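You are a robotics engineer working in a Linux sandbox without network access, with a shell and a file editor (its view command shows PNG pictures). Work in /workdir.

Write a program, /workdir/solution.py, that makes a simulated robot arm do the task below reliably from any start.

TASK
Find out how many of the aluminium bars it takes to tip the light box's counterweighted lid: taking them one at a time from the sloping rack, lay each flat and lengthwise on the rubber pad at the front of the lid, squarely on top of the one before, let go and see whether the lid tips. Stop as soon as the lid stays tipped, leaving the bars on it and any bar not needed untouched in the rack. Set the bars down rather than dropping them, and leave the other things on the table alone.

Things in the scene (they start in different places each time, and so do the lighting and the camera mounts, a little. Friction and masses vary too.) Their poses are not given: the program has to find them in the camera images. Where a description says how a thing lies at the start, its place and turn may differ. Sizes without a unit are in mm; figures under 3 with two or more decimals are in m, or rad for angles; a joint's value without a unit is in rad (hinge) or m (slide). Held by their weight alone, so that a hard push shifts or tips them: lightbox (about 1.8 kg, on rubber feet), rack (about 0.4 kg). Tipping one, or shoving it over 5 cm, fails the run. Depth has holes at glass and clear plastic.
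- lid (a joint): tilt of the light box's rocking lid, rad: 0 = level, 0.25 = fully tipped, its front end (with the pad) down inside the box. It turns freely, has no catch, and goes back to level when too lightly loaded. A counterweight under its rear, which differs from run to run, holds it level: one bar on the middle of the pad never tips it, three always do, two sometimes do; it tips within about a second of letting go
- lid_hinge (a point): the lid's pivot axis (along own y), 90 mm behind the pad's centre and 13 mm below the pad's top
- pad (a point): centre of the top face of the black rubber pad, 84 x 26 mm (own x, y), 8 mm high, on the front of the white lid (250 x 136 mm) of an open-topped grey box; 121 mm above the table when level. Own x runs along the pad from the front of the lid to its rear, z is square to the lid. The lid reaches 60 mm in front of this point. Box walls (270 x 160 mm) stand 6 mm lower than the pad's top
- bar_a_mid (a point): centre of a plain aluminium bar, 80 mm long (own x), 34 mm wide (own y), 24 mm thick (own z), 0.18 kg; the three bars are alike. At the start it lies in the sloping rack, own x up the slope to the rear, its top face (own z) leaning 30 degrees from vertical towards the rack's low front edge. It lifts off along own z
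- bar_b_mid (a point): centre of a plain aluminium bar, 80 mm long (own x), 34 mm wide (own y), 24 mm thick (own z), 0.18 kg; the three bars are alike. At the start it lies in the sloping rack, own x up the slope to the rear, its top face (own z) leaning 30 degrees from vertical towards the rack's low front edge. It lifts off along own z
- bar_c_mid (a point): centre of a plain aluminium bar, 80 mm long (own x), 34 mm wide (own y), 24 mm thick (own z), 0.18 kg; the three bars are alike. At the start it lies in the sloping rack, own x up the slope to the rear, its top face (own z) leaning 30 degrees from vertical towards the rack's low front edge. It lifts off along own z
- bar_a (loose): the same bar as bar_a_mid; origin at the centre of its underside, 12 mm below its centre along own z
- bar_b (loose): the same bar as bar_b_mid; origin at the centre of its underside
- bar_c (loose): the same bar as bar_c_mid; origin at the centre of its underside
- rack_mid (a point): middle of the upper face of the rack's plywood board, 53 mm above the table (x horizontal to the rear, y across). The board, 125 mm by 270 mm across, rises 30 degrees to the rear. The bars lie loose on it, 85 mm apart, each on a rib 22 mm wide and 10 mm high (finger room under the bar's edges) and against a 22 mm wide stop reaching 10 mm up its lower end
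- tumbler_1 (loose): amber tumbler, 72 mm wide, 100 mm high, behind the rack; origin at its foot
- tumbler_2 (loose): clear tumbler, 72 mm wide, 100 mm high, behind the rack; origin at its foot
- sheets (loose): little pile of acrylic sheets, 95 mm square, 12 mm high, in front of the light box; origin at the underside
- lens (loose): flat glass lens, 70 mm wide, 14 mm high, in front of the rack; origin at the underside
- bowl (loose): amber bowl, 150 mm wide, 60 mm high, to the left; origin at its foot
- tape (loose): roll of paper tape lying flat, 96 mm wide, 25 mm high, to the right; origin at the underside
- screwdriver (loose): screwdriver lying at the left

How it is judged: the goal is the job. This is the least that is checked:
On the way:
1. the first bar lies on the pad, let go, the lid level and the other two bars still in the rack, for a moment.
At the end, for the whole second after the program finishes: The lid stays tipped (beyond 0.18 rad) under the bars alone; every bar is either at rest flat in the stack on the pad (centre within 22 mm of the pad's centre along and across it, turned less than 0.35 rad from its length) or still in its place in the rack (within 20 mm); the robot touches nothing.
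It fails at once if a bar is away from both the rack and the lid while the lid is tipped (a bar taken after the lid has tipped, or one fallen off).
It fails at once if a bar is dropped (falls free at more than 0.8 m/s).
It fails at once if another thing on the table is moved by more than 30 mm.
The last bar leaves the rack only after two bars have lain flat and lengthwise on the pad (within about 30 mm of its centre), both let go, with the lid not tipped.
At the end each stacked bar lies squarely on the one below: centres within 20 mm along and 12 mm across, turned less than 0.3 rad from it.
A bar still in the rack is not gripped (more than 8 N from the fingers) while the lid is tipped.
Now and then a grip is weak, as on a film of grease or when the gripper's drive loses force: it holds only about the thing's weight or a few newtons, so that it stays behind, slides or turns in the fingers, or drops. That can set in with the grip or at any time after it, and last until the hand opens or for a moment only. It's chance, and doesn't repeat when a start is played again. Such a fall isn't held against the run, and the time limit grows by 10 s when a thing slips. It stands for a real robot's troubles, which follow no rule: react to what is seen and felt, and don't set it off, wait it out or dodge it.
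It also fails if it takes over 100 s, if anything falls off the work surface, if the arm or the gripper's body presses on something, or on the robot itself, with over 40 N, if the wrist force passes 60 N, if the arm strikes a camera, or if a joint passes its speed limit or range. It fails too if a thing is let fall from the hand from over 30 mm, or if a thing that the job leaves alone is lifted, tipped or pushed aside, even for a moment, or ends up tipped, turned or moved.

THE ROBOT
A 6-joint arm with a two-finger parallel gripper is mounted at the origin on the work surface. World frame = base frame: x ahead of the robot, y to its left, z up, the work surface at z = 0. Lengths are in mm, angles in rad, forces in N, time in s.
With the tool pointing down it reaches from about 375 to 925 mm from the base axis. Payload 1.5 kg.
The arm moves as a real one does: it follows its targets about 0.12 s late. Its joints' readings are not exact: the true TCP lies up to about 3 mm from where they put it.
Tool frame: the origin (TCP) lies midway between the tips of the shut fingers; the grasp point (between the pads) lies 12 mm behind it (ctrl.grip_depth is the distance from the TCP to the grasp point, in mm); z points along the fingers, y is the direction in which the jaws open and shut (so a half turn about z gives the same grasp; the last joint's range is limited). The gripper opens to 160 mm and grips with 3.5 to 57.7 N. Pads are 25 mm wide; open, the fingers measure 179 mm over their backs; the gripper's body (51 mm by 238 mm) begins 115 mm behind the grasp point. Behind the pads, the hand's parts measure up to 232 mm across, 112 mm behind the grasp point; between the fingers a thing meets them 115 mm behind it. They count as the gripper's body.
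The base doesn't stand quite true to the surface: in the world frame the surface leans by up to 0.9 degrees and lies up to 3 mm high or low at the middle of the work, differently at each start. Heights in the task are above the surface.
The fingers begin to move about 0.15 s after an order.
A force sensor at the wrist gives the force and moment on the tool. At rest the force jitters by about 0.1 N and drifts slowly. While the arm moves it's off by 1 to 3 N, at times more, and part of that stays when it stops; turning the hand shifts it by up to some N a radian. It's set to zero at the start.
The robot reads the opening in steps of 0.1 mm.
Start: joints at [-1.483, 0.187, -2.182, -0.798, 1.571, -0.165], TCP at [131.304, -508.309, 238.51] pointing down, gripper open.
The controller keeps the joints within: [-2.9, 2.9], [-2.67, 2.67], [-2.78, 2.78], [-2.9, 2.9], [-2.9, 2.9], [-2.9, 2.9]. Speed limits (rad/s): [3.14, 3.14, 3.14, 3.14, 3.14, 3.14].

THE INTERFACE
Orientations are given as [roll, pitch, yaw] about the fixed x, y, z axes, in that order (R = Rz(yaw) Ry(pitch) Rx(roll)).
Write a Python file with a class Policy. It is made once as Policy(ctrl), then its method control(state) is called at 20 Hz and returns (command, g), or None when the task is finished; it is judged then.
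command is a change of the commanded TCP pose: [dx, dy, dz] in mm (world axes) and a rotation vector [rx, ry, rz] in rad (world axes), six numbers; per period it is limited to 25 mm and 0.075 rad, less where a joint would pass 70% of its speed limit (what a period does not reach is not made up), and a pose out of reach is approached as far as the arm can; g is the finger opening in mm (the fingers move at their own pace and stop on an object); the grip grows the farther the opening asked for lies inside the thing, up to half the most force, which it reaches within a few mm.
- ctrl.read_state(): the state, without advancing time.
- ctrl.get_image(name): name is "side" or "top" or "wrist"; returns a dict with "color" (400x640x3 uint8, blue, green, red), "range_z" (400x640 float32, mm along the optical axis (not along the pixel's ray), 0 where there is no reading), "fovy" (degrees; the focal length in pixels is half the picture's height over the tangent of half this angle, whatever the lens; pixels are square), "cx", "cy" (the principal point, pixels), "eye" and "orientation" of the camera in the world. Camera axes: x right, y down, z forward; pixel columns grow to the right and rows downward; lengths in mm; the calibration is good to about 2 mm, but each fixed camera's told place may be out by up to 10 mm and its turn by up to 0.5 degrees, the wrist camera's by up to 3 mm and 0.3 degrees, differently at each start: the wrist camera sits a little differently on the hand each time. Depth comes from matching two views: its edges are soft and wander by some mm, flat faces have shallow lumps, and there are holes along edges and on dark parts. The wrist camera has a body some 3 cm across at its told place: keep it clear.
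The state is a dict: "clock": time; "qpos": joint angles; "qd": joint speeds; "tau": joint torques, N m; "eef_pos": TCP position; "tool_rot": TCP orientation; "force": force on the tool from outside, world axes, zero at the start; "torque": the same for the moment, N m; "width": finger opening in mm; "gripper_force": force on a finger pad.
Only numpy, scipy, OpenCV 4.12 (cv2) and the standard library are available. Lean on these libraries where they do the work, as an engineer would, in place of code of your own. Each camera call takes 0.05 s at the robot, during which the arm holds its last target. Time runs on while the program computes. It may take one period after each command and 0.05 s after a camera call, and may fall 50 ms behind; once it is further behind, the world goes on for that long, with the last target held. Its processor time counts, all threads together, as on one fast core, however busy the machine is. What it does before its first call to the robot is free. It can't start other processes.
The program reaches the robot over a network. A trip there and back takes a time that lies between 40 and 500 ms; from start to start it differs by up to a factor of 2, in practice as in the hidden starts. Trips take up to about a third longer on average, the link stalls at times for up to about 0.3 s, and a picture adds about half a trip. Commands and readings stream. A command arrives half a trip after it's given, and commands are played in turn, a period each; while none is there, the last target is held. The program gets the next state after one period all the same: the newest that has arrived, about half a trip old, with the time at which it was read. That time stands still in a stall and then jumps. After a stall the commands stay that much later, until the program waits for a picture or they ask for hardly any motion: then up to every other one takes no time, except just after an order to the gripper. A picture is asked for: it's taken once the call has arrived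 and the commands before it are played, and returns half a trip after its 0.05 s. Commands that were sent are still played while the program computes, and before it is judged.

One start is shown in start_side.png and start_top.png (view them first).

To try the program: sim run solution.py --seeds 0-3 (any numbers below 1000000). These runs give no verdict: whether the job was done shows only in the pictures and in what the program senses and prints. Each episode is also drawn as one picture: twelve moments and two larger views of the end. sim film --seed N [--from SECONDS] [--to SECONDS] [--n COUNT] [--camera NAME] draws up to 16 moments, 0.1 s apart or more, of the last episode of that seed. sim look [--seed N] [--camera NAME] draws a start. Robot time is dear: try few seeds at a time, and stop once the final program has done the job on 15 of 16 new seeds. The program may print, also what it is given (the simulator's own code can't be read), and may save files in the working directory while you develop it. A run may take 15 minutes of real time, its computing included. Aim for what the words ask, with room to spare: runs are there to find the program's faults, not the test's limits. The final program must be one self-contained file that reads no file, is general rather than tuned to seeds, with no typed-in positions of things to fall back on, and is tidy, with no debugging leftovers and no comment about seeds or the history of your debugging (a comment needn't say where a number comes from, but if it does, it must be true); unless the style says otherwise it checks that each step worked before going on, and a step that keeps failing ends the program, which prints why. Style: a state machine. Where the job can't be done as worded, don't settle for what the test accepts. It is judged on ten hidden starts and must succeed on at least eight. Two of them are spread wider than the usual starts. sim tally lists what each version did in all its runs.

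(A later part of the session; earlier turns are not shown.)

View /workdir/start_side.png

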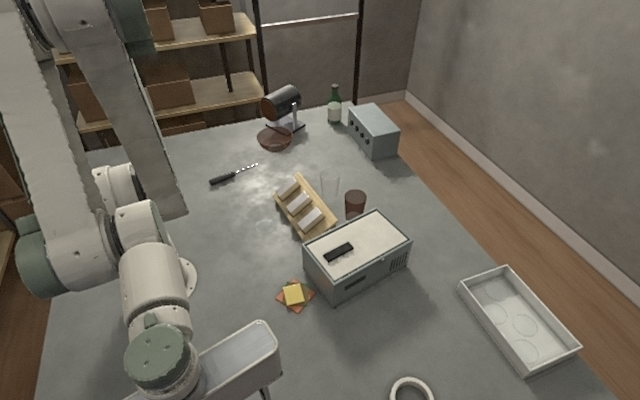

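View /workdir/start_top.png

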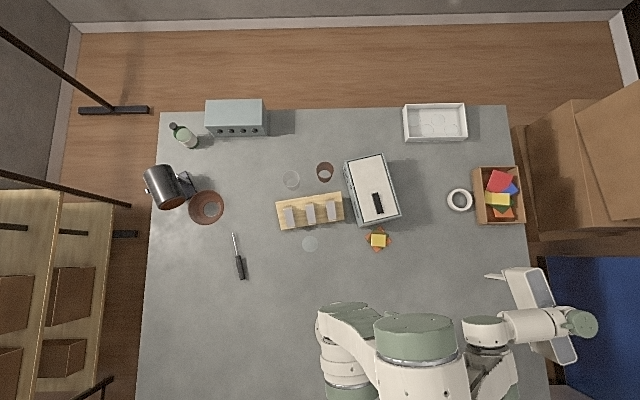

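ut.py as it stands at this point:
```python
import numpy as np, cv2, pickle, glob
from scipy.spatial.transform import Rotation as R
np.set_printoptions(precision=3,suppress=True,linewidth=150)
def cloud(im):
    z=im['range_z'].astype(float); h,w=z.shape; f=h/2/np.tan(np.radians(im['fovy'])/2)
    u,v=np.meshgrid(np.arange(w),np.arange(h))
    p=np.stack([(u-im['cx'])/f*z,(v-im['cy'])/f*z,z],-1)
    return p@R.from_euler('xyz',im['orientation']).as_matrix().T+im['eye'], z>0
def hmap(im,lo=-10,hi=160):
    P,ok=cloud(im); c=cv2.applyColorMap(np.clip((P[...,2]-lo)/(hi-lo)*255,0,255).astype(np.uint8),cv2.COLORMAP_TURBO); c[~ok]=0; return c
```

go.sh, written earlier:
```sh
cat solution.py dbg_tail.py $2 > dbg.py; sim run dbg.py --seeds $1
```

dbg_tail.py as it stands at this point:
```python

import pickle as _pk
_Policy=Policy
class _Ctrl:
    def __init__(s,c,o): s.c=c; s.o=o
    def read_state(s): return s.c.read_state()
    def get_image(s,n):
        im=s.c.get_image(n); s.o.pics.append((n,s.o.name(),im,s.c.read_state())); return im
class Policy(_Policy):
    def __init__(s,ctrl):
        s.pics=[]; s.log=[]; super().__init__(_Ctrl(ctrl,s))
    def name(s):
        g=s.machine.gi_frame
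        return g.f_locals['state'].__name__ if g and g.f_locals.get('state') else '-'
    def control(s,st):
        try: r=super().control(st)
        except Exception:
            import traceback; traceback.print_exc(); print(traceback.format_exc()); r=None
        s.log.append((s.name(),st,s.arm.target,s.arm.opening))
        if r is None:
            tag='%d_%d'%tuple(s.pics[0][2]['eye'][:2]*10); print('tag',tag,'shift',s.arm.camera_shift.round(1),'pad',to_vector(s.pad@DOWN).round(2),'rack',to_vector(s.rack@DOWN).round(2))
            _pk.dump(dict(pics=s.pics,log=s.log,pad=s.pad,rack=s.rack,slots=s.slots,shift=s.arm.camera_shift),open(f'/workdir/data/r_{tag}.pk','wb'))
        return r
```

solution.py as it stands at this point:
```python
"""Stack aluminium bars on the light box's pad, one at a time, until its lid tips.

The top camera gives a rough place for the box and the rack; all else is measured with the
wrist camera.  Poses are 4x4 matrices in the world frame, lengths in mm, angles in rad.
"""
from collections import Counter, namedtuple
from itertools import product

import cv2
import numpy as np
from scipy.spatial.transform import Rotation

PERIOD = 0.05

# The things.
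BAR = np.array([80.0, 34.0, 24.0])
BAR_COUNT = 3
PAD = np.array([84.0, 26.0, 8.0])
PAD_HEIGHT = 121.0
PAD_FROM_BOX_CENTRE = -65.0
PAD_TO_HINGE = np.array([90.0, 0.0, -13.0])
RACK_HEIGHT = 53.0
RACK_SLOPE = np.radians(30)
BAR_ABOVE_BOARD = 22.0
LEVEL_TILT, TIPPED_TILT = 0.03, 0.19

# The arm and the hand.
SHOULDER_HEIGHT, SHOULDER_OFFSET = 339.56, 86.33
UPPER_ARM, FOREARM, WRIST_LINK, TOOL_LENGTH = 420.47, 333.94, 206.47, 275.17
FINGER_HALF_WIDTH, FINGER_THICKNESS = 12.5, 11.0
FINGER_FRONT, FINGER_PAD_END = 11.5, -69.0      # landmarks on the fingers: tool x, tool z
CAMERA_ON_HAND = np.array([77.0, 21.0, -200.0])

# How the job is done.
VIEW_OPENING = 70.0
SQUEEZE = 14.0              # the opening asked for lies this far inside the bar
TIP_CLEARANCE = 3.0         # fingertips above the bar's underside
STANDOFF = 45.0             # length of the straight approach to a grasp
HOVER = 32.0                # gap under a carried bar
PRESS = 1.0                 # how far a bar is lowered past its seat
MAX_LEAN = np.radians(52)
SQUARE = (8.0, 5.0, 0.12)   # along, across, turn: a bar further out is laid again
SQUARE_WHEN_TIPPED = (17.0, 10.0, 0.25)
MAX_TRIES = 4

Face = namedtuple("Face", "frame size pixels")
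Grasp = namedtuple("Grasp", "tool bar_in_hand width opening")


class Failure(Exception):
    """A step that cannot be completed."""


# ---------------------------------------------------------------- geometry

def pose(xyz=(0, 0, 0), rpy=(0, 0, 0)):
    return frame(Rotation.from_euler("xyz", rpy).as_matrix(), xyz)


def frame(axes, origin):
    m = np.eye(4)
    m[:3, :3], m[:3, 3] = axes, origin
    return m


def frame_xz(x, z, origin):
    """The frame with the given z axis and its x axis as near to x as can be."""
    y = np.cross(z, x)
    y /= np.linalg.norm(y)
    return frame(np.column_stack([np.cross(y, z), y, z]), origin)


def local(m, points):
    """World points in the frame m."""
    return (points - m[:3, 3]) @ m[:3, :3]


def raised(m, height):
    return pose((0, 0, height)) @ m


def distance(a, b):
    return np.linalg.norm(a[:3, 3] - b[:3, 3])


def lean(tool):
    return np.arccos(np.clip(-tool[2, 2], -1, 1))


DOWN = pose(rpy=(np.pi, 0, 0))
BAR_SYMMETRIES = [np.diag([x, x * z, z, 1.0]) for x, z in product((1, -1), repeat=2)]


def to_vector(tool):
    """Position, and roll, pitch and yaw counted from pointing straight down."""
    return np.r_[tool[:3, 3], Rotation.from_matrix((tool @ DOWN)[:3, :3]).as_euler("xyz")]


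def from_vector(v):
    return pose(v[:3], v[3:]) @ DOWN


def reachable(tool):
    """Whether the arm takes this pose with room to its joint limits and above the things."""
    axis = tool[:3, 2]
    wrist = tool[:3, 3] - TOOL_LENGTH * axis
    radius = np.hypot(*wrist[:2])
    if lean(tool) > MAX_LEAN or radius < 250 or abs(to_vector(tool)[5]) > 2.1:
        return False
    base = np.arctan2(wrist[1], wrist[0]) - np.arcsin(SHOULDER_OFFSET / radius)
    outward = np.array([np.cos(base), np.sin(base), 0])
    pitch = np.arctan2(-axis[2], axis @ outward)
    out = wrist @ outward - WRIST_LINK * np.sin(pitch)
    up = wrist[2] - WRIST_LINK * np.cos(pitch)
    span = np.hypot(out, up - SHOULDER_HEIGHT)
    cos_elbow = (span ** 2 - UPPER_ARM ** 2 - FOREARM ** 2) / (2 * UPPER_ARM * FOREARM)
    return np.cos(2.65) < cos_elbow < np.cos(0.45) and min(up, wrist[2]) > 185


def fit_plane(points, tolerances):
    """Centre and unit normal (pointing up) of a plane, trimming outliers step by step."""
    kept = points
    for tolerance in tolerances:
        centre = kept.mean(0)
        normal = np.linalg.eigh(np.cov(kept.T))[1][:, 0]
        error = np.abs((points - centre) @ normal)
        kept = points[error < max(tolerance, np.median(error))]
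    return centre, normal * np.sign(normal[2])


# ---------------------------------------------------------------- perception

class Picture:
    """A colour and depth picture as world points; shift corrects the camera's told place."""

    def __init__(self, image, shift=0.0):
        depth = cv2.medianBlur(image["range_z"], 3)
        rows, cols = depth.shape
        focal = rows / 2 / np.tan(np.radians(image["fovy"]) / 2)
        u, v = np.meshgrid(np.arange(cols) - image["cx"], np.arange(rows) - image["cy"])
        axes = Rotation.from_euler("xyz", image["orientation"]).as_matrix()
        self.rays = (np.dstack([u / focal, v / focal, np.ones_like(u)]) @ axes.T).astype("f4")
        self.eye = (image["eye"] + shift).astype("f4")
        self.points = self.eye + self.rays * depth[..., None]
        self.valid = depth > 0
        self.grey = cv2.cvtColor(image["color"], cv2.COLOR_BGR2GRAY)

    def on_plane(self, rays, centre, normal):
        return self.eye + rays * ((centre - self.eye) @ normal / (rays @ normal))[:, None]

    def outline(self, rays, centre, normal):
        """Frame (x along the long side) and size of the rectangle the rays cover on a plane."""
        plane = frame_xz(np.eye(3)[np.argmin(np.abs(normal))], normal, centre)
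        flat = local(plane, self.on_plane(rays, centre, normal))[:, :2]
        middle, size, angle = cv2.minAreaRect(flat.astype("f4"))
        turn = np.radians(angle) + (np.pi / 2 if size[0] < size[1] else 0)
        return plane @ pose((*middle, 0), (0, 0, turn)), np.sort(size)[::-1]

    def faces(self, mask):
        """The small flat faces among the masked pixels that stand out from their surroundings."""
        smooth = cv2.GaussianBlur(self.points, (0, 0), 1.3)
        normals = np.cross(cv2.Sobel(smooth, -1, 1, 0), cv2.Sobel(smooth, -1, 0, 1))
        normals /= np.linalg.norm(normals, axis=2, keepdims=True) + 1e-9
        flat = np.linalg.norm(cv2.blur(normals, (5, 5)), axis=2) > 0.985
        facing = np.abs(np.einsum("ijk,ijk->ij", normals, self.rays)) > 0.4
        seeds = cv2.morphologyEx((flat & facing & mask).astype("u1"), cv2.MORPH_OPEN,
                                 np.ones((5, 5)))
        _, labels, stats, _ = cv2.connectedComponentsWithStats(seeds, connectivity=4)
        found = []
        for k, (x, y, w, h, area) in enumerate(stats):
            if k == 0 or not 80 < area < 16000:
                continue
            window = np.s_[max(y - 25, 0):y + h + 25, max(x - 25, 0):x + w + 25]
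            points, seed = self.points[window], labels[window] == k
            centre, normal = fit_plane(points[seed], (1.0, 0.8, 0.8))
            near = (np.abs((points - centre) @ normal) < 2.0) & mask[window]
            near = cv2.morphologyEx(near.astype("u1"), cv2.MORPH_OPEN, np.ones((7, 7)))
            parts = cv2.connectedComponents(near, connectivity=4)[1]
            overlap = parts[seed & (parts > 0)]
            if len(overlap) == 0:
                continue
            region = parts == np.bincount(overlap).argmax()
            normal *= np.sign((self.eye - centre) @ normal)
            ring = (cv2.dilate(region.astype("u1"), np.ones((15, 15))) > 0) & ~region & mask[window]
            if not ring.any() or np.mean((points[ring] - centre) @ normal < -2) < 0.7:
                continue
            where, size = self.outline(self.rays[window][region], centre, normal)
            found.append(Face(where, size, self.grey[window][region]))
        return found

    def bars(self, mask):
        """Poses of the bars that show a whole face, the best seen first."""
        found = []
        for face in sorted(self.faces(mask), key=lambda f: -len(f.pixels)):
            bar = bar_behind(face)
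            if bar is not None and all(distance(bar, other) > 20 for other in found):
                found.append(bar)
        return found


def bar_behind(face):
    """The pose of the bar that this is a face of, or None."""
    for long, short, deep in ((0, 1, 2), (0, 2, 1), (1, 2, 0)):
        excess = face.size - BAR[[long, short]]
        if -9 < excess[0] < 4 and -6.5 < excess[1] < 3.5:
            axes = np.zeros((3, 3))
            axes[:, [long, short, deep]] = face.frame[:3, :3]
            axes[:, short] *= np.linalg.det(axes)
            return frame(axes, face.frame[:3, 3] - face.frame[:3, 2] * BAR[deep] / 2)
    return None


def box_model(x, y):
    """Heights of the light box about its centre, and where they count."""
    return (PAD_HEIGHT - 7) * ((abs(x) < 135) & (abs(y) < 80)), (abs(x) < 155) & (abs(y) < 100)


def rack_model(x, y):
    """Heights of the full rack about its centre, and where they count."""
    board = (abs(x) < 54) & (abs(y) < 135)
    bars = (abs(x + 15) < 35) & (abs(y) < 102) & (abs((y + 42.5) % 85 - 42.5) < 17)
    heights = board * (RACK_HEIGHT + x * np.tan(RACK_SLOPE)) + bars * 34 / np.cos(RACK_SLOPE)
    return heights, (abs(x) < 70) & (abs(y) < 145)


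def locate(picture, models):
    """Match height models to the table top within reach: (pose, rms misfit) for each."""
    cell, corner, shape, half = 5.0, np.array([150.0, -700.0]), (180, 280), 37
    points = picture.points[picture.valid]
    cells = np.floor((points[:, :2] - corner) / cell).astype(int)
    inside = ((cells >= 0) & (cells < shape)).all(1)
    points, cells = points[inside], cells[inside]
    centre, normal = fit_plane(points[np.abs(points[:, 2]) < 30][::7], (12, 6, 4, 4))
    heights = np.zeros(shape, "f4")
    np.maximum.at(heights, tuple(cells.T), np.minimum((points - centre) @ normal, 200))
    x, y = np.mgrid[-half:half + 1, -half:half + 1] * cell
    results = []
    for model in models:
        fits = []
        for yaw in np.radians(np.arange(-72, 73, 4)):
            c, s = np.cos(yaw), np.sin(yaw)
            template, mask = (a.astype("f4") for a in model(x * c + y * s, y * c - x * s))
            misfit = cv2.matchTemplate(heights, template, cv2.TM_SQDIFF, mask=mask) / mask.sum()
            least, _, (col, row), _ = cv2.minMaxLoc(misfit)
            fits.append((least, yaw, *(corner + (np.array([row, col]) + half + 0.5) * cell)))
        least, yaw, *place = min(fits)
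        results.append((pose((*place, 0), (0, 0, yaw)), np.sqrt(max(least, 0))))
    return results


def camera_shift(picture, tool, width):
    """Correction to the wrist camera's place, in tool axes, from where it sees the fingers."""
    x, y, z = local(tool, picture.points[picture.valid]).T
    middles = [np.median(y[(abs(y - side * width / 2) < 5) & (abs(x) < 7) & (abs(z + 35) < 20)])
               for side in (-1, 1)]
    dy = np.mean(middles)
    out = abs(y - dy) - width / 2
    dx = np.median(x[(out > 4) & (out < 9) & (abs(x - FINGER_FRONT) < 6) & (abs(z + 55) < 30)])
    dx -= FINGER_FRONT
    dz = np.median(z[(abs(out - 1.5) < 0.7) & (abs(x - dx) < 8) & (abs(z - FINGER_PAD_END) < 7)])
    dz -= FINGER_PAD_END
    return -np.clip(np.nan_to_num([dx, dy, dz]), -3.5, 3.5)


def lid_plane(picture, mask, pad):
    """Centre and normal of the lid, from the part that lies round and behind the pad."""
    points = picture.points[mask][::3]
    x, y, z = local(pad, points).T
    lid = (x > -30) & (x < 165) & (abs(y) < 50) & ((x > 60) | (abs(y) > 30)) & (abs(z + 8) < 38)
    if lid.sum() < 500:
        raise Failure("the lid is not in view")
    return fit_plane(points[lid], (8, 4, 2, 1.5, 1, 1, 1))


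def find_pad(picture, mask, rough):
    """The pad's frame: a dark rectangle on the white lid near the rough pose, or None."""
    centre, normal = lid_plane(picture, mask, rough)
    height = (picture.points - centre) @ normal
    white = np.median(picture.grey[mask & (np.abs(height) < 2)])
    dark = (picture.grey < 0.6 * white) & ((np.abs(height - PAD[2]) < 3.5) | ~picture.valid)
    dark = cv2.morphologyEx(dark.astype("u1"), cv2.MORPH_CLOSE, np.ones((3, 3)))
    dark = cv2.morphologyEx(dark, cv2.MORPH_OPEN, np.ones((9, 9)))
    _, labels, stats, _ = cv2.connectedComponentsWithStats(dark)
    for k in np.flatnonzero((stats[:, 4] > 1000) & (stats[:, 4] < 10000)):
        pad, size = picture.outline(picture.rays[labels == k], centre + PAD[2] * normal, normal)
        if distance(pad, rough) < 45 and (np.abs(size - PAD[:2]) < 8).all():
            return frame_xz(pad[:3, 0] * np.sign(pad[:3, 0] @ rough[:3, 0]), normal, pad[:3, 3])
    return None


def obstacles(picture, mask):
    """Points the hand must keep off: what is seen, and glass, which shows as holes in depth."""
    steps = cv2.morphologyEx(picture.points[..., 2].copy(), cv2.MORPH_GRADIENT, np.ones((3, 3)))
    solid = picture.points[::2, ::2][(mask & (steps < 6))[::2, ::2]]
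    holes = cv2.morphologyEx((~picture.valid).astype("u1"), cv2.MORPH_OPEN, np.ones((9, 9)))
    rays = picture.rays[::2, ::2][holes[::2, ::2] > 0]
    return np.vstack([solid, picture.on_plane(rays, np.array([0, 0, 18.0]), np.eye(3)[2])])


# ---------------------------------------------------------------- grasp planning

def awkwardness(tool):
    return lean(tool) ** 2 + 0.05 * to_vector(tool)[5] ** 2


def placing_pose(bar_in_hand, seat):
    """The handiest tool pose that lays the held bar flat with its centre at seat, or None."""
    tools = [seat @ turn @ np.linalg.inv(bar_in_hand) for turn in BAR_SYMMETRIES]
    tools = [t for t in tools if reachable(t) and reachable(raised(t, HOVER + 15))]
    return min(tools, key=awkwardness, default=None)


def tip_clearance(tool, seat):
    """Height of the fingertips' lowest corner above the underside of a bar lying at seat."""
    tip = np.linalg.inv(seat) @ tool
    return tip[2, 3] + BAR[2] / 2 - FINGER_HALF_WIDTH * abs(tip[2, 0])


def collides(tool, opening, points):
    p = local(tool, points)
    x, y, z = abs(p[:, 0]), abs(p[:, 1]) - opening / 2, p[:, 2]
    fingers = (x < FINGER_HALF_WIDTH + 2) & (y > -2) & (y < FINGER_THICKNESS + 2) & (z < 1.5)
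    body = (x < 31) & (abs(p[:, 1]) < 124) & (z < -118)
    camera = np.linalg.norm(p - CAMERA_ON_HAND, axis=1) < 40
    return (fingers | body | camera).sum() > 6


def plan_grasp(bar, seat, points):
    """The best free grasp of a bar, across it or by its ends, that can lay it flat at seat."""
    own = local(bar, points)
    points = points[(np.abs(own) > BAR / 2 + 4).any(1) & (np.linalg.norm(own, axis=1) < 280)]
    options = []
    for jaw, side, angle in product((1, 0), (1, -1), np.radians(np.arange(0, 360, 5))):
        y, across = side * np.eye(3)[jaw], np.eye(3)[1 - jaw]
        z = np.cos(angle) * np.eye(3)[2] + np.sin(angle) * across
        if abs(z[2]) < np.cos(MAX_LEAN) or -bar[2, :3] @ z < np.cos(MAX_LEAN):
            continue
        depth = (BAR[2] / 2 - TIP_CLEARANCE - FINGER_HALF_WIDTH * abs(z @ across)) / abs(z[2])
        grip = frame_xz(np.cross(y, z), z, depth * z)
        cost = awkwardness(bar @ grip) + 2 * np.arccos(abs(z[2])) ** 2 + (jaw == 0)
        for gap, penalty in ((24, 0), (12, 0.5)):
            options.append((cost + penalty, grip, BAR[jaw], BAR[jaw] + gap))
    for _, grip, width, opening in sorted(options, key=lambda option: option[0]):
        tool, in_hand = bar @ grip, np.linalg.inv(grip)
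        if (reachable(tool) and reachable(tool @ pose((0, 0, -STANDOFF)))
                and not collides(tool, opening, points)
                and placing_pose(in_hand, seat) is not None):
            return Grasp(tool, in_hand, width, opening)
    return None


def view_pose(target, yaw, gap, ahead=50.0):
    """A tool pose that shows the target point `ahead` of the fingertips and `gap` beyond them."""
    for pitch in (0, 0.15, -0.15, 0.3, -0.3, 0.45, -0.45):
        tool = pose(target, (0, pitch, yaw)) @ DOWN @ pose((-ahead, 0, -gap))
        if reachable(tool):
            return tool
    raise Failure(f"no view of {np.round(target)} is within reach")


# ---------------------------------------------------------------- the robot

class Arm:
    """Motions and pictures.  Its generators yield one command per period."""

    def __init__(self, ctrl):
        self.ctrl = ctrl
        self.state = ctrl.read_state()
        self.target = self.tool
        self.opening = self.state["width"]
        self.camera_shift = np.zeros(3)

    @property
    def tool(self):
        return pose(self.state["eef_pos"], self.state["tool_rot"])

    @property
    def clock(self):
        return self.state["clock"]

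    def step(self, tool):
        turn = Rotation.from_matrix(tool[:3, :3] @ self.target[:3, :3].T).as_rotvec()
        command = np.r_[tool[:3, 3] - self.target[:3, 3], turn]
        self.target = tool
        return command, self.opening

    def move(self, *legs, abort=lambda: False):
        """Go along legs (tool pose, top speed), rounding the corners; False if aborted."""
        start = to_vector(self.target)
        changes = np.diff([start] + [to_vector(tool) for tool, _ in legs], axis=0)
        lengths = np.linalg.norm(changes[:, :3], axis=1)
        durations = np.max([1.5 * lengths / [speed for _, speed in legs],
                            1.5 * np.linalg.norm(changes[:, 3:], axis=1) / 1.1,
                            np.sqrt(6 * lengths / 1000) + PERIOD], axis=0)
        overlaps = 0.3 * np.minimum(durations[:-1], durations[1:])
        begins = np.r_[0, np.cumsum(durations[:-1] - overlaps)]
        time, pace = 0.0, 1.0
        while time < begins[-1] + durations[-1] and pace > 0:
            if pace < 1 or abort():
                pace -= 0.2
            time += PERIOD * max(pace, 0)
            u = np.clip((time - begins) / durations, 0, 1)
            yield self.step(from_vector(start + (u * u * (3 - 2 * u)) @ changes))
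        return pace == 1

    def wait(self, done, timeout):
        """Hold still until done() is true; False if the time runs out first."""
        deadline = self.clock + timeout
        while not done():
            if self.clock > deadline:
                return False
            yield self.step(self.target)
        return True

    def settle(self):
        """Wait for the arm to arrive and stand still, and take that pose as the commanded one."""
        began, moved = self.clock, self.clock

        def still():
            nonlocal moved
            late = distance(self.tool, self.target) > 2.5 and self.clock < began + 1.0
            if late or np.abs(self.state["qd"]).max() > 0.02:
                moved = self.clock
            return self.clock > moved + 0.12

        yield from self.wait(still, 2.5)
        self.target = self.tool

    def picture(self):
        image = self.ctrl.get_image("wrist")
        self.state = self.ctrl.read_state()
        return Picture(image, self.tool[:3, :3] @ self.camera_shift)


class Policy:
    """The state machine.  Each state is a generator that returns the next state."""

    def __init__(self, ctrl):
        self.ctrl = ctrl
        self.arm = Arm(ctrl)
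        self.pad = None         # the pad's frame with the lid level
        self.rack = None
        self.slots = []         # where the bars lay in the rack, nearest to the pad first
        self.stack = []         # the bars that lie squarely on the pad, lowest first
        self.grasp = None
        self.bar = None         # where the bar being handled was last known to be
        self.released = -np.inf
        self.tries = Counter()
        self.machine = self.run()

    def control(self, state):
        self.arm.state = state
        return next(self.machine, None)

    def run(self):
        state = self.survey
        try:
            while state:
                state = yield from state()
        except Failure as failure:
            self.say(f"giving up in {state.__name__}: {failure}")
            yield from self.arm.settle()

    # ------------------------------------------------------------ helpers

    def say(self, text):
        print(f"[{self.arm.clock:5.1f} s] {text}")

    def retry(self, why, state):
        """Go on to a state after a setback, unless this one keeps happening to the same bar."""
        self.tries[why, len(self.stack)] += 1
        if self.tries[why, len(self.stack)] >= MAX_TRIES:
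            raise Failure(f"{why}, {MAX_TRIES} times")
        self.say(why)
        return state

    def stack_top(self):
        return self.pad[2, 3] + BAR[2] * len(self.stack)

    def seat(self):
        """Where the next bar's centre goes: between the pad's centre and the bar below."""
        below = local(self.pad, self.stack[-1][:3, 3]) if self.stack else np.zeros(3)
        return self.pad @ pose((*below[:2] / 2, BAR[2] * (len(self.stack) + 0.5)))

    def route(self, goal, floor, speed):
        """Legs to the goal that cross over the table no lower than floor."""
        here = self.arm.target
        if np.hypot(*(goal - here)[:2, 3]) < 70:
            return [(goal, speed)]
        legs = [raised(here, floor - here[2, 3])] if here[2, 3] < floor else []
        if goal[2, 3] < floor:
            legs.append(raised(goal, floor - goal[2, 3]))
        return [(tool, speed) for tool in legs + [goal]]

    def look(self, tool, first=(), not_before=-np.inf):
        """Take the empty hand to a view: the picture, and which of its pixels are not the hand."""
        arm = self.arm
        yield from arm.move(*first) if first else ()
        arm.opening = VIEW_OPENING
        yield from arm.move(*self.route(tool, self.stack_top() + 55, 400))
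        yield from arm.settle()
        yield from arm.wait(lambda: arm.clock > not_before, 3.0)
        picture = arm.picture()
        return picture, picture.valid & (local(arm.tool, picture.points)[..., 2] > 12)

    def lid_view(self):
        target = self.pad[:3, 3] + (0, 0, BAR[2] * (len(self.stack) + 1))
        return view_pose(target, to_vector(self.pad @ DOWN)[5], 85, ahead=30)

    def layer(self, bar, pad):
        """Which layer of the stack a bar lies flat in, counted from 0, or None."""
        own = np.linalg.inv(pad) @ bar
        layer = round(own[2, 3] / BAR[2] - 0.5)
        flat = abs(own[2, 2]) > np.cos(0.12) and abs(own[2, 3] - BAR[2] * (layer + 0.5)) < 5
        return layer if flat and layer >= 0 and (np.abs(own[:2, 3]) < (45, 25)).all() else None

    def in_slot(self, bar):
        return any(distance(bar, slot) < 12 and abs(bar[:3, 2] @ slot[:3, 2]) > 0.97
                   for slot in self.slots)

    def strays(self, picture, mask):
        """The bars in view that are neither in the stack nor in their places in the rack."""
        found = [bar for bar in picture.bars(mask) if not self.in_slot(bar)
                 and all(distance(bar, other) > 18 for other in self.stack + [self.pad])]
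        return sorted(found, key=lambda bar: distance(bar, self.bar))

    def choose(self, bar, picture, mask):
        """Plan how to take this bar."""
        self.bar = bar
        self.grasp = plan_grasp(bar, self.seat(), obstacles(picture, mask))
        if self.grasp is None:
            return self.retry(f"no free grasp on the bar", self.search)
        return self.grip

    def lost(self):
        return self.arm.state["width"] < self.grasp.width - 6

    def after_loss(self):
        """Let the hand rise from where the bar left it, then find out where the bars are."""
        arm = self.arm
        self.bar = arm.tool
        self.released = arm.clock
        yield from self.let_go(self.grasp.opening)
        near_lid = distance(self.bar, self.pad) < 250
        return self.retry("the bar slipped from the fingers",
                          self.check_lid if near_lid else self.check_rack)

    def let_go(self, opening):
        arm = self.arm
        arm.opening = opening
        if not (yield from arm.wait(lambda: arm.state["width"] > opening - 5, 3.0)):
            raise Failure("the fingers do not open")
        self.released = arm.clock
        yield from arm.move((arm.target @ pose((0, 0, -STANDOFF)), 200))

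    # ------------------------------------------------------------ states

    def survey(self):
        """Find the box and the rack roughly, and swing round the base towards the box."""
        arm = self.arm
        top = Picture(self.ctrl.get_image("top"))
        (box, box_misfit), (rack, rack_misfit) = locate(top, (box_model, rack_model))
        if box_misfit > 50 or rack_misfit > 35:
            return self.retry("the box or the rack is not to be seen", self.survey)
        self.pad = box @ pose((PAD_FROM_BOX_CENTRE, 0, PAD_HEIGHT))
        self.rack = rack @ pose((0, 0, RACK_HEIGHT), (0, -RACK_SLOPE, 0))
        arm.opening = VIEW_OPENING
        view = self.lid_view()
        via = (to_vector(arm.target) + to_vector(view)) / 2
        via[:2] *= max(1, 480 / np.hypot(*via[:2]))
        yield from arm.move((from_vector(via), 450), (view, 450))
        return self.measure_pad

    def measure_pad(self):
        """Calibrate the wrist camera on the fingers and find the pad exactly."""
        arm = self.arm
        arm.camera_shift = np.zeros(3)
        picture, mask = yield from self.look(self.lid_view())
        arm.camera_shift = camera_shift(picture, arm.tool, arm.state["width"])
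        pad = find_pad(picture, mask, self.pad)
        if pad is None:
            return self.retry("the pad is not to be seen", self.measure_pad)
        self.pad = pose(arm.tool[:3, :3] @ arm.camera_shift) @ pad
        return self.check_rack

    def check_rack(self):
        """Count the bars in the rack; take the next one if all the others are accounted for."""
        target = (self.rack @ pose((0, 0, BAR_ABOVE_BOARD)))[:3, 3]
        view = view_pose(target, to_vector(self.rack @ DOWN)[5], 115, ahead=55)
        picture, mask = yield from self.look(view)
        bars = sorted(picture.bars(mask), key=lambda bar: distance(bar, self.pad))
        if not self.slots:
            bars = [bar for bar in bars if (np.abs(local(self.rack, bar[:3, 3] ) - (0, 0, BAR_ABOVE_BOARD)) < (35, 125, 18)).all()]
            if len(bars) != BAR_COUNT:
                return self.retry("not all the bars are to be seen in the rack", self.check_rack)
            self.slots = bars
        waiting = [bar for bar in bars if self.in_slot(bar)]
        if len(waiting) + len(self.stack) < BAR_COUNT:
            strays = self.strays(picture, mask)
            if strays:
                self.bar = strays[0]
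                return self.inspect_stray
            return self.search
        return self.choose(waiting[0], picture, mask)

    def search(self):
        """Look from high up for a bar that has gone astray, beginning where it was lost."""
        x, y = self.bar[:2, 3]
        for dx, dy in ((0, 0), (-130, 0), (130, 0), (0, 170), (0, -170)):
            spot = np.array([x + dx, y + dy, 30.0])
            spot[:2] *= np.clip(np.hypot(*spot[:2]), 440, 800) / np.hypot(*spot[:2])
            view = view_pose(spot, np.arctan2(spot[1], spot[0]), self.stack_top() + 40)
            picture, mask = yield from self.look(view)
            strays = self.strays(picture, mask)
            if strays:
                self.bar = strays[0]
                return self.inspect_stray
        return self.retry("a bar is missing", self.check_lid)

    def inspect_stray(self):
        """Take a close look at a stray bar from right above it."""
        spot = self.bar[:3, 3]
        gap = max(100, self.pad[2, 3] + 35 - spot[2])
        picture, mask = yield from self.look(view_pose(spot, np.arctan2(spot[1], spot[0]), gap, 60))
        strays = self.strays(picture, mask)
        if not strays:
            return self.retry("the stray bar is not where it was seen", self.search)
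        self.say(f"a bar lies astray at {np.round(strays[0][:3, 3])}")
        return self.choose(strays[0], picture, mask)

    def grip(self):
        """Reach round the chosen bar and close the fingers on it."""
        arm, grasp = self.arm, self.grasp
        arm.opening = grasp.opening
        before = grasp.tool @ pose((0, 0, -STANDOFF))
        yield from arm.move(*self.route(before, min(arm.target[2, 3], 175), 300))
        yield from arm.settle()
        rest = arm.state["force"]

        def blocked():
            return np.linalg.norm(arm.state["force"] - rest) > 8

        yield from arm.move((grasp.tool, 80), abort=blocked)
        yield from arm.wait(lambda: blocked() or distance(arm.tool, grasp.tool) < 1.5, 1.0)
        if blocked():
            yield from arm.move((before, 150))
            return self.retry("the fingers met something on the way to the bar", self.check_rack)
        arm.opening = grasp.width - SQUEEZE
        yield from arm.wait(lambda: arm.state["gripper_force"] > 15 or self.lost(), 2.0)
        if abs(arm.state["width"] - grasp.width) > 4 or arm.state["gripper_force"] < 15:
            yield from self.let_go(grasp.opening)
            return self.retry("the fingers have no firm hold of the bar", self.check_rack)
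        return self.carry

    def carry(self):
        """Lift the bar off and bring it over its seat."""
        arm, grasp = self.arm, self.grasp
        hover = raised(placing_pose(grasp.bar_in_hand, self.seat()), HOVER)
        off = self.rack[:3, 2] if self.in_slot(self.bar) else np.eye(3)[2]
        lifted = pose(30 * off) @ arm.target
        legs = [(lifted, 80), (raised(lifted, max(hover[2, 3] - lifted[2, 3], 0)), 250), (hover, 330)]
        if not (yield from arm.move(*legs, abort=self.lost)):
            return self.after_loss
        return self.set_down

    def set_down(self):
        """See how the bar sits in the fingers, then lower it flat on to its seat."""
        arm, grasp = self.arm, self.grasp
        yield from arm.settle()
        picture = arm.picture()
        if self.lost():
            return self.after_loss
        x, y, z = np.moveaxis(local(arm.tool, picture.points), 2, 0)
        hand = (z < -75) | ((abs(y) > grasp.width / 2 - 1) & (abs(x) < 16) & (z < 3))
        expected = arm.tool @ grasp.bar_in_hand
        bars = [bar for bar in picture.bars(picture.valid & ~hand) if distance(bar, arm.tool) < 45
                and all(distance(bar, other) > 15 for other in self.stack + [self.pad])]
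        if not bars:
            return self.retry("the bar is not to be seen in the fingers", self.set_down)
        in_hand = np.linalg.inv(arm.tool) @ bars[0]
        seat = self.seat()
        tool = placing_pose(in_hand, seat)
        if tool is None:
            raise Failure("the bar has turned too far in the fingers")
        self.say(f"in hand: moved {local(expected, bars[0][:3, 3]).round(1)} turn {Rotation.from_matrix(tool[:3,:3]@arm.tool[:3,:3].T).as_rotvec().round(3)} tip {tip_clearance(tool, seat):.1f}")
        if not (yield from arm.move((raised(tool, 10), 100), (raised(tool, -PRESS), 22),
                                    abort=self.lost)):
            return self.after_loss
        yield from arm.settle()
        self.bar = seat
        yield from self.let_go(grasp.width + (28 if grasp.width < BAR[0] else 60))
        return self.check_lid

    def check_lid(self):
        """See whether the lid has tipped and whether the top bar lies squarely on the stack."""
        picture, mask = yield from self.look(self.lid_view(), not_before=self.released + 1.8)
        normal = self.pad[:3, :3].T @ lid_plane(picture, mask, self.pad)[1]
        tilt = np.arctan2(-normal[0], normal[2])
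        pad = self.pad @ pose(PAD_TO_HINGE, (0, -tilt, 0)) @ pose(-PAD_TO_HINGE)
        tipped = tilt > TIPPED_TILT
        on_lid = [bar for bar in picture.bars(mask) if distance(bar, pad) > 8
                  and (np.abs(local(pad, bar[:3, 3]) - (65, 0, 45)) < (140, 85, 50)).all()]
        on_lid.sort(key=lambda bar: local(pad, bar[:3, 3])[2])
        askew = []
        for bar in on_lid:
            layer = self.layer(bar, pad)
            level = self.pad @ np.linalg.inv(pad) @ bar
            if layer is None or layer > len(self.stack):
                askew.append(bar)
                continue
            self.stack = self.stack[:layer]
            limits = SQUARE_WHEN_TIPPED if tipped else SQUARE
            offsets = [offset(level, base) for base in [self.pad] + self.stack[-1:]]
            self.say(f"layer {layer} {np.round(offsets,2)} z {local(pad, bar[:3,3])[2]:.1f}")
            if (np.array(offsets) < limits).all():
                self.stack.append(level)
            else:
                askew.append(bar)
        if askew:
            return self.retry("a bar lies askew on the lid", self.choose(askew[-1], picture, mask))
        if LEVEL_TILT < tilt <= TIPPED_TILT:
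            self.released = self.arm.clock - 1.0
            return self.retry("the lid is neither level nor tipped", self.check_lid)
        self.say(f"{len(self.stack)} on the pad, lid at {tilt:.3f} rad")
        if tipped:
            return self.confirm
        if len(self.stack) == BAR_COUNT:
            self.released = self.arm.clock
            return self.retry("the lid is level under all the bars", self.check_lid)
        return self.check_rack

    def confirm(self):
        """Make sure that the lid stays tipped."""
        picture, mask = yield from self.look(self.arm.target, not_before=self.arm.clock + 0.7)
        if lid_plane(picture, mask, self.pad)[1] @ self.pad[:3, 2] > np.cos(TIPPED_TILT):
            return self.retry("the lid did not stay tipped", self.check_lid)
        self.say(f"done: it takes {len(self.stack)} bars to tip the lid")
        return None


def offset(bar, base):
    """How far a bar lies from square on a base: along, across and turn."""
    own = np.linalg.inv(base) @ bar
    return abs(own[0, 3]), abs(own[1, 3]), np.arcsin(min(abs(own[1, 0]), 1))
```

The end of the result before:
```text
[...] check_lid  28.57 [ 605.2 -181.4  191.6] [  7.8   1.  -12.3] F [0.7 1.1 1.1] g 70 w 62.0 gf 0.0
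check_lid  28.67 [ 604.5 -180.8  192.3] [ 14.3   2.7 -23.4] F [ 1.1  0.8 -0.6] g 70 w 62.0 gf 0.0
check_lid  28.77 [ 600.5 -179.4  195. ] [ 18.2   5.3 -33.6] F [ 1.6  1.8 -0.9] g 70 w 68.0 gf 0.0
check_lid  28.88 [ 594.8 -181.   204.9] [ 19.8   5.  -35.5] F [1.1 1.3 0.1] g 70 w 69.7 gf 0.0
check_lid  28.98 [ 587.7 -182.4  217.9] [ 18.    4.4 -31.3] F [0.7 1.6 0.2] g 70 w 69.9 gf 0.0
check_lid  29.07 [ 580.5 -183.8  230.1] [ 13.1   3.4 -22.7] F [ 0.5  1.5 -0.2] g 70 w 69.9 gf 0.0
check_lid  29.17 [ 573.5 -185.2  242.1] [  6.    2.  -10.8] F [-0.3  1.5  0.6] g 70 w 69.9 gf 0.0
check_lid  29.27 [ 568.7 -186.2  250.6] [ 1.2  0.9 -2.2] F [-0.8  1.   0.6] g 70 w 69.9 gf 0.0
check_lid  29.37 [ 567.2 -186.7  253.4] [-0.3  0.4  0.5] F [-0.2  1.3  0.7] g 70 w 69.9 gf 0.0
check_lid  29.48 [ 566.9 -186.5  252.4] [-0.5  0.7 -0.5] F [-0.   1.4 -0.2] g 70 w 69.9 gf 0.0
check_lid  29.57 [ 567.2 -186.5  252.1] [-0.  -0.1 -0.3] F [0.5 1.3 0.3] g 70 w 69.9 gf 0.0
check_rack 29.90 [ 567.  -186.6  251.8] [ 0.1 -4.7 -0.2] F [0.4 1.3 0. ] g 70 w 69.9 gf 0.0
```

```bash
cd /workdir; cat > lid.py <<'E'
from ut import *; import sys, solution as S
d=pickle.load(open(f'data/r_{sys.argv[1]}.pk','rb'))
for n,s,im,st in d['pics']:
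    if s in('set_down','check_lid','confirm','measure_pad'):
        tool=S.pose(st['eef_pos'],st['tool_rot']); p=S.Picture(im,tool[:3,:3]@d['shift']); c,nn=S.lid_plane(p,p.valid&(S.local(tool,p.points)[...,2]>12),d['pad']); nn=d['pad'][:3,:3].T@nn
        print(s,st['clock'],nn.round(4),S.local(d['pad'],c))
E
python3 lid.py 3095_858;python3 lid.py 3004_523
```

```text
measure_pad 3.3083 [-0. -0.  1.] [71.873  0.053 -8.   ]
set_down 12.8167 [-0.    -0.002  1.   ] [78.622 -0.82  -7.821]
check_lid 16.7583 [0. 0. 1.] [74.225  0.068 -7.991]
set_down 25.9667 [ 0.001 -0.001  1.   ] [80.052 -0.996 -7.895]
check_lid 29.85 [-0.014 -0.     1.   ] [78.438  0.089 -8.232]
set_down 39.6 [-0.013 -0.001  1.   ] [81.513 -1.241 -8.113]
check_lid 43.4667 [-0.248 -0.001  0.969] [83.993  0.031 -9.561]
confirm 44.4083 [-0.249 -0.001  0.969] [83.834  0.04  -9.587]
measure_pad 4.7917 [0. 0. 1.] [83.073  0.416 -8.003]
set_down 13.95 [ 0.001 -0.001  1.   ] [71.033 -0.538 -7.242]
check_lid 17.8 [ 0. -0.  1.] [75.26   0.055 -8.028]
set_down 27.575 [ 0. -0.  1.] [80.138 -0.978 -7.471]
check_lid 31.7 [ 0. -0.  1.] [78.57   0.003 -8.198]
set_down 41.9083 [-0.    -0.001  1.   ] [81.982 -1.467 -7.639]
check_lid 45.8917 [-0.248  0.     0.969] [84.795 -0.174 -9.563]
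confirm 46.8917 [-0.247  0.001  0.969] [85.237 -0.251 -9.454]
```

```bash
cd /workdir; python3 - <<'E'
s=open('solution.py').read()
def rep(a,b):
    global s
    assert s.count(a)==1,(s.count(a),a); s=s.replace(a,b)
rep('LEVEL_TILT, TIPPED_TILT = 0.03, 0.19','TIPPED_TILT = 0.2')
rep('PRESS = 1.0                 # how far a bar is lowered past its seat\n','TOUCH = 0.9                 # N: the load that shows a bar has landed\nSTEADY = 0.005              # a lid whose tilt changes less from look to look is at rest\n')
rep('''    def settle(self):
        """Wait for the arm to arrive and stand still, and take that pose as the commanded one."""''','''    def settle(self, quiet=0.12):
        """Wait for the arm to arrive and stand still; if it fell short, go on from where it is."""''')
rep('self.clock > moved + 0.12','self.clock > moved + quiet')
rep('''        yield from self.wait(still, 2.5)
        self.target = self.tool
''','''        yield from self.wait(still, 2.5)
        if distance(self.tool, self.target) > 4:
            self.target = self.tool
''')
rep('''        yield from arm.move((from_vector(via), 450), (view, 450))
''','''        yield from arm.move((from_vector(via), 450), (view, 450))
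        yield from arm.settle(quiet=0.6)
        arm.target = arm.tool
''')
rep('''        self.rack = None
''','''        self.tilt = 0.0
        self.rack = None
''')
rep('''        return self.pad @ pose((*below[:2] / 2, BAR[2] * (len(self.stack) + 0.5)))
''','''        return self.tilted_pad() @ pose((*below[:2] / 2, BAR[2] * (len(self.stack) + 0.5)))

    def tilted_pad(self):
        tilt = self.tilt if self.tilt < TIPPED_TILT else 0.0
        return tilted(self.pad, tilt)
''')
rep('''def obstacles(''','''def tilted(pad, tilt):
    """The pad's frame with the lid turned from level about its hinge."""
    return pad @ pose(PAD_TO_HINGE, (0, -tilt, 0)) @ pose(-PAD_TO_HINGE)


def obstacles(''')
rep('''        if (reachable(tool) and reachable(tool @ pose((0, 0, -STANDOFF)))
''','''        before = tool @ pose((0, 0, -STANDOFF))
        if (all(map(reachable, (tool, before, raised(before, 80))))
''')
rep('''        yield from arm.move(*self.route(before, min(arm.target[2, 3], 175), 300))
''','''        above = raised(before, max(arm.target[2, 3] - before[2, 3] - 15, 0))
        yield from arm.move((above, 300), (before, 250))
''')
rep('''        if not (yield from arm.move((raised(tool, 10), 100), (raised(tool, -PRESS), 22),
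                                    abort=self.lost)):
            return self.after_loss
        yield from arm.settle()
''','''        hanging = arm.state["force"][2]

        def load():
            return arm.state["force"][2] - hanging

        yield from arm.move((raised(tool, 9), 70), (tool, 20),
                            abort=lambda: self.lost() or load() > 5)
        yield from arm.settle(quiet=0.25)
        for extra in (1.2, 2.4, 3.6):
            if self.lost() or load() > TOUCH:
                break
            yield from arm.move((raised(tool, -extra), 20))
            yield from arm.settle(quiet=0.4)
        self.say(f"load {load():.1f} at {(arm.tool-tool)[:3,3].round(1)}")
        if self.lost():
            return self.after_loss
''')
a=s.index('    def check_lid(self):'); b=s.index('def offset(')
s=s[:a]+'''    def check_lid(self):
        """See whether the lid has tipped and whether the top bar lies squarely on the stack."""
        picture, mask = yield from self.look(self.lid_view(), not_before=self.next_look)
        normal = self.pad[:3, :3].T @ lid_plane(picture, mask, self.pad)[1]
        before, self.tilt = self.tilt, np.arctan2(-normal[0], normal[2])
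        if abs(self.tilt - before) > STEADY:
            self.next_look = self.arm.clock + 0.8
            self.tries["moving lid"] += 1
            if self.tries["moving lid"] > 20:
                raise Failure("the lid does not come to rest")
            return self.check_lid
        askew = self.read_stack(picture, mask)
        if askew:
            return self.retry("a bar lies askew on the lid", self.choose(askew[-1], picture, mask))
        self.say(f"{len(self.stack)} on the pad, lid at {self.tilt:.3f} rad")
        if self.tilt > TIPPED_TILT:
            if len(self.stack) < self.taken:
                return self.retry("the lid is tipped but a bar is not on the stack", self.search)
            self.say(f"done: it takes {len(self.stack)} bars to tip the lid")
            return None
        if len(self.stack) == BAR_COUNT:
            self.next_look = self.arm.clock + 1.0
            return self.retry("the lid is not tipped under all the bars", self.check_lid)
        return self.check_rack


'''+s[b:]
rep('''    def choose(self''','''    def read_stack(self, picture, mask):
        """Bring the stack up to date from a view of the lid; return the bars that lie askew."""
        pad = tilted(self.pad, self.tilt)
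        x, y, z = local(pad, picture.points[mask]).T
        over_pad = z[(abs(x) < 25) & (abs(y) < 8) & (z > -5)]
        if len(over_pad):
            del self.stack[round(np.percentile(over_pad, 80) / BAR[2]):]
        limits = SQUARE_WHEN_TIPPED if self.tilt > TIPPED_TILT else SQUARE
        on_lid = [bar for bar in picture.bars(mask)
                  if (np.abs(local(pad, bar[:3, 3]) - (65, 0, 45)) < (140, 85, 50)).all()]
        askew = []
        for bar in sorted(on_lid, key=lambda bar: local(pad, bar[:3, 3])[2]):
            layer = stack_layer(bar, pad)
            if layer is not None and layer <= len(self.stack):
                del self.stack[layer:]
                level = self.pad @ np.linalg.inv(pad) @ bar
                self.say(f"layer {layer} {np.round([offset(level, base) for base in [self.pad] + self.stack[-1:]],2).tolist()} z {local(pad, bar[:3,3])[2]:.1f}")
                if all(np.less(offset(level, base), limits).all()
                       for base in [self.pad] + self.stack[-1:]):
                    self.stack.append(level)
                    continue
            askew.append(bar)
        return askew

    def choose(self''')
a=s.index('    def layer(self'); b=s.index('    def in_slot')
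s=s[:a]+s[b:]
a=s.index('def offset('); off=s[a:]; s=s[:a].rstrip()+'\n'
rep('def obstacles(','''def stack_layer(bar, pad):
    """Which layer over the pad a bar lies flat in, counted from 0, or None."""
    own = np.linalg.inv(pad) @ bar
    layer = round(own[2, 3] / BAR[2] - 0.5)
    flat = abs(own[2, 2]) > np.cos(0.12) and abs(own[2, 3] - BAR[2] * (layer + 0.5)) < 4
    return layer if flat and layer >= 0 and (np.abs(own[:2, 3]) < (45, 25)).all() else None


'''+off+'\n\ndef obstacles(')
rep('        self.released = -np.inf\n','        self.taken = 0          # bars that have left the rack\n        self.next_look = 0.0    # the time before which the lid may still be on its way\n')
rep('''        self.released = arm.clock
        yield from self.let_go(self.grasp.opening)''','''        yield from self.let_go(self.grasp.opening)''')
rep('        self.released = arm.clock\n','        self.next_look = arm.clock + 1.8\n')
rep('''        if len(waiting) + len(self.stack) < BAR_COUNT:
''','''        self.taken = BAR_COUNT - len(waiting)
        if self.taken > len(self.stack):
''')
rep('''        lifted = pose(30 * off) @ arm.target
''','''        self.taken = max(self.taken, len(self.stack) + 1)
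        lifted = pose(30 * off) @ arm.target
''')
rep('''        found = [bar for bar in picture.bars(mask) if not self.in_slot(bar)
                 and all(distance(bar, other) > 18 for other in self.stack + [self.pad])]
''','''        found = [bar for bar in self.loose_bars(picture, mask) if not self.in_slot(bar)]
''')
rep('''    def strays(self''','''    def loose_bars(self, picture, mask):
        """The bars in view other than those of the stack.  The pad can pass for a bar's side."""
        known = self.stack + [self.pad @ pose((0, 0, -BAR[1] / 2))]
        known = [tilted(self.pad, self.tilt) @ np.linalg.inv(self.pad) @ m for m in known]
        return [bar for bar in picture.bars(mask) if all(distance(bar, m) > 14 for m in known)]

    def strays(self''')
rep('''        bars = [bar for bar in picture.bars(picture.valid & ~hand) if distance(bar, arm.tool) < 45
                and all(distance(bar, other) > 15 for other in self.stack + [self.pad])]''','''        bars = [bar for bar in self.loose_bars(picture, picture.valid & ~hand)
                if distance(bar, arm.tool) < 45]''')
rep('''    def look(self, tool, first=(), not_before=-np.inf):''','''    def look(self, tool, not_before=0.0):''')
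rep('''        yield from arm.move(*first) if first else ()
''','')
open('solution.py','w').write(s)
E
sed -i "s/s.pad@DOWN).round(2),/s.pad@DOWN).round(2).tolist(),/; s/s.rack@DOWN).round(2))/s.rack@DOWN).round(2).tolist())/" dbg_tail.py; sh go.sh 2-7
```

```text
seed 2: ran (53.28 s, 0.74 s of it while the program computed)
  peaks (forces smoothed over 0.04 s; joint_speed as a share of its limit): {'wrist_N': 5.61, 'joint_speed': 0.64}
  printed:
    [ 14.8 s] in hand: moved [1.  0.3 0.1] turn [-0.005  0.009  0.02 ] tip 2.8
    [ 16.3 s] load 2.4 at [0.2 0.2 0.3]
    [ 18.9 s] layer 0 [[2.1, 0.91, 0.01]] z 12.2
    [ 18.9 s] 1 on the pad, lid at 0.000 rad
    [ 28.8 s] in hand: moved [ 0.4 -0.6  0.1] turn [0.003 0.002 0.012] tip 2.9
    [ 31.0 s] load 4.9 at [-0.   0.4 -1. ]
    [ 33.5 s] layer 1 [[1.69, 0.08, 0.01], [0.39, 0.91, 0.02]] z 35.9
    [ 33.5 s] 2 on the pad, lid at 0.000 rad
    [ 44.3 s] in hand: moved [0.9 0.2 0. ] turn [-0.002 -0.002  0.011] tip 3.0
    [ 48.1 s] load 0.1 at [-0.1  0.1 -3.7]
    [ 51.8 s] layer 2 [[2.06, 0.65, 0.0], [3.7, 0.53, 0.01]] z 60.0
    [ 51.8 s] 3 on the pad, lid at 0.250 rad
    [ 51.8 s] done: it takes 3 bars to tip the lid
    tag 2926_416 shift [ 0.6  0.3 -0.1] pad [530.96, 266.92, 122.6, 0.01, 0.0, -0.2] rack [592.5, -222.5, 53.0, -0.0, -0.52, -0.28]
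seed 3: ran (55.26 s, 0.56 s of it while the program computed)
  peaks (forces smoothed over 0.04 s; joint_speed as a share of its limit): {'wrist_N': 6.29, 'joint_speed': 0.7}
  printed:
    [ 12.9 s] in hand: moved [-0.9 -0.2  0.8] turn [ 0.    -0.001  0.   ] tip 2.2
    [ 15.0 s] load 6.8 at [ 0.2 -0.2 -0.9]
    [ 17.5 s] layer 0 [[1.09, 0.32, 0.0]] z 11.7
    [ 17.5 s] 1 on the pad, lid at -0.001 rad
    [ 28.1 s] in hand: moved [-0.4 -0.6 -1.5] turn [-0.01  -0.01   0.008] tip 4.3
    [ 31.9 s] load 5.5 at [-2.4 -1.4 -0.4]
    [ 35.0 s] layer 1 [[2.82, 1.36, 0.01], [1.69, 1.22, 0.0]] z 35.6
    [ 35.0 s] 2 on the pad, lid at -0.000 rad
    [ 47.1 s] in hand: moved [-2.  -0.6 -2.2] turn [-0.004 -0.006  0.008] tip 5.0
    [ 49.4 s] load 0.9 at [-2.4 -1.2  0.8]
    [ 53.8 s] layer 2 [[7.54, 2.18, 0.01], [4.68, 0.93, 0.0]] z 59.6
    [ 53.8 s] 3 on the pad, lid at 0.249 rad
    [ 53.8 s] done: it takes 3 bars to tip the lid
    tag 3057_456 shift [-1.5  0.7  1.6] pad [524.77, -158.55, 118.19, 0.01, -0.01, 0.04] rack [472.5, 232.5, 53.0, -0.0, -0.52, 0.21]
seed 4: ran (45.73 s, 0.82 s of it while the program computed)
  peaks (forces smoothed over 0.04 s; joint_speed as a share of its limit): {'wrist_N': 7.31, 'joint_speed': 0.65}
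  printed:
    [ 12.5 s] in hand: moved [ 0.4 -0.2  0. ] turn [ 0.005 -0.002 -0.001] tip 3.0
    [ 14.0 s] load 6.5 at [-0.1  0.1  0.3]
    [ 16.5 s] layer 0 [[0.46, 0.9, 0.01]] z 12.3
    [ 16.5 s] 1 on the pad, lid at 0.000 rad
    [ 24.8 s] in hand: moved [ 0.6 -0.2  0.5] turn [-0.009  0.005 -0.023] tip 2.5
    [ 26.2 s] load 2.8 at [0.3 0.2 0.4]
    [ 28.7 s] layer 1 [[1.6, 1.55, 0.01], [1.16, 0.73, 0.0]] z 36.0
    [ 28.7 s] 2 on the pad, lid at -0.000 rad
    [ 37.6 s] in hand: moved [ 0.5 -0.6  1. ] turn [-0.001  0.007  0.012] tip 1.9
    [ 40.6 s] load 1.2 at [ 0.1  0.2 -2.4]
    [ 44.2 s] layer 2 [[0.12, 1.51, 0.01], [1.77, 0.08, 0.0]] z 59.9
    [ 44.2 s] 3 on the pad, lid at 0.249 rad
    [ 44.2 s] done: it takes 3 bars to tip the lid
    tag 3229_583 shift [-1.9  0.3 -2.1] pad [540.47, 124.58, 122.89, -0.0, 0.01, -0.2] rack [547.5, -127.5, 53.0, -0.0, -0.52, -0.21]
seed 5: ran (32.42 s, 0.53 s of it while the program computed)
  peaks (forces smoothed over 0.04 s; joint_speed as a share of its limit): {'wrist_N': 5.61, 'joint_speed': 0.5}
  printed:
    [ 12.3 s] in hand: moved [ 1.2 -0.3  0.7] turn [-0.005  0.    -0.014] tip 2.3
    [ 14.4 s] load 6.1 at [ 0.2 -0.2 -0.9]
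    [ 16.9 s] layer 0 [[0.43, 0.16, 0.02]] z 11.9
    [ 16.9 s] 1 on the pad, lid at -0.000 rad
    [ 25.4 s] in hand: moved [ 0.7 -0.2  0.2] turn [ 0.01  -0.008 -0.005] tip 2.9
    [ 27.5 s] load 3.7 at [ 0.2 -0.3 -0.9]
    [ 31.0 s] layer 1 [[0.4, 0.08, 0.0], [0.0, 0.09, 0.02]] z 35.8
    [ 31.0 s] 2 on the pad, lid at 0.250 rad
    [ 31.0 s] done: it takes 2 bars to tip the lid
    tag 3007_465 shift [-3.5 -0.1 -1.3] pad [556.61, -204.9, 116.74, 0.01, 0.0, -0.1] rack [637.5, 157.5, 53.0, -0.0, -0.52, -0.49]
seed 6: ran (33.99 s, 0.52 s of it while the program computed)
  peaks (forces smoothed over 0.04 s; joint_speed as a share of its limit): {'wrist_N': 6.03, 'joint_speed': 0.44}
  printed:
    [ 13.7 s] in hand: moved [-1.1  0.8 -0. ] turn [ 0.001 -0.003 -0.02 ] tip 3.1
    [ 15.8 s] load 6.0 at [-0.   0.1 -1. ]
    [ 18.5 s] layer 0 [[1.86, 1.26, 0.01]] z 11.9
    [ 18.5 s] 1 on the pad, lid at 0.000 rad
    [ 27.1 s] in hand: moved [-0.4 -0.4  0.2] turn [0.001 0.004 0.023] tip 2.8
    [ 29.1 s] load 3.6 at [ 0.1  0.2 -1. ]
    [ 32.6 s] layer 1 [[1.11, 0.7, 0.0], [0.69, 0.63, 0.01]] z 35.7
    [ 32.6 s] 2 on the pad, lid at 0.250 rad
    [ 32.6 s] done: it takes 2 bars to tip the lid
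    tag 3034_653 shift [-1.3 -0.1  2.4] pad [599.06, 177.5, 122.76, 0.0, 0.01, -0.07] rack [477.5, -107.5, 53.0, -0.0, -0.52, 0.28]
seed 7: ran (46.4 s, 0.62 s of it while the program computed)
  peaks (forces smoothed over 0.04 s; joint_speed as a share of its limit): {'wrist_N': 5.23, 'joint_speed': 0.55}
  printed:
    [ 11.3 s] the bar slipped from the fingers
    [ 18.2 s] the bar slipped from the fingers
    [ 26.1 s] in hand: moved [ 0.6 -0.7  0.7] turn [-0.001 -0.001  0.013] tip 2.3
    [ 28.2 s] load 5.8 at [ 0.  -0.1 -1.1]
    [ 30.6 s] layer 0 [[0.59, 0.17, 0.02]] z 11.9
    [ 30.6 s] 1 on the pad, lid at 0.000 rad
    [ 39.6 s] in hand: moved [ 0.4 -0.6 -0. ] turn [-0.001 -0.002  0.013] tip 3.0
    [ 41.7 s] load 2.3 at [ 0.2 -0.1 -1. ]
    [ 45.0 s] layer 1 [[0.14, 0.18, 0.02], [0.66, 0.09, 0.0]] z 36.0
    [ 45.0 s] 2 on the pad, lid at 0.251 rad
    [ 45.0 s] done: it takes 2 bars to tip the lid
    tag 2697_470 shift [-1.2  1.4  0.8] pad [599.82, -174.57, 120.02, 0.02, -0.0, -0.13] rack [572.5, 282.5, 53.0, -0.0, -0.52, -0.07]
seed 2 drawn, picture: /workdir/pics/film_14_2.png
seed 3 drawn, picture: /workdir/pics/film_14_3.png
seed 4 drawn, picture: /workdir/pics/film_14_4.png
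seed 5 drawn, picture: /workdir/pics/film_14_5.png
seed 6 drawn, picture: /workdir/pics/film_14_6.png
seed 7 drawn, picture: /workdir/pics/film_14_7.png
6 run
```

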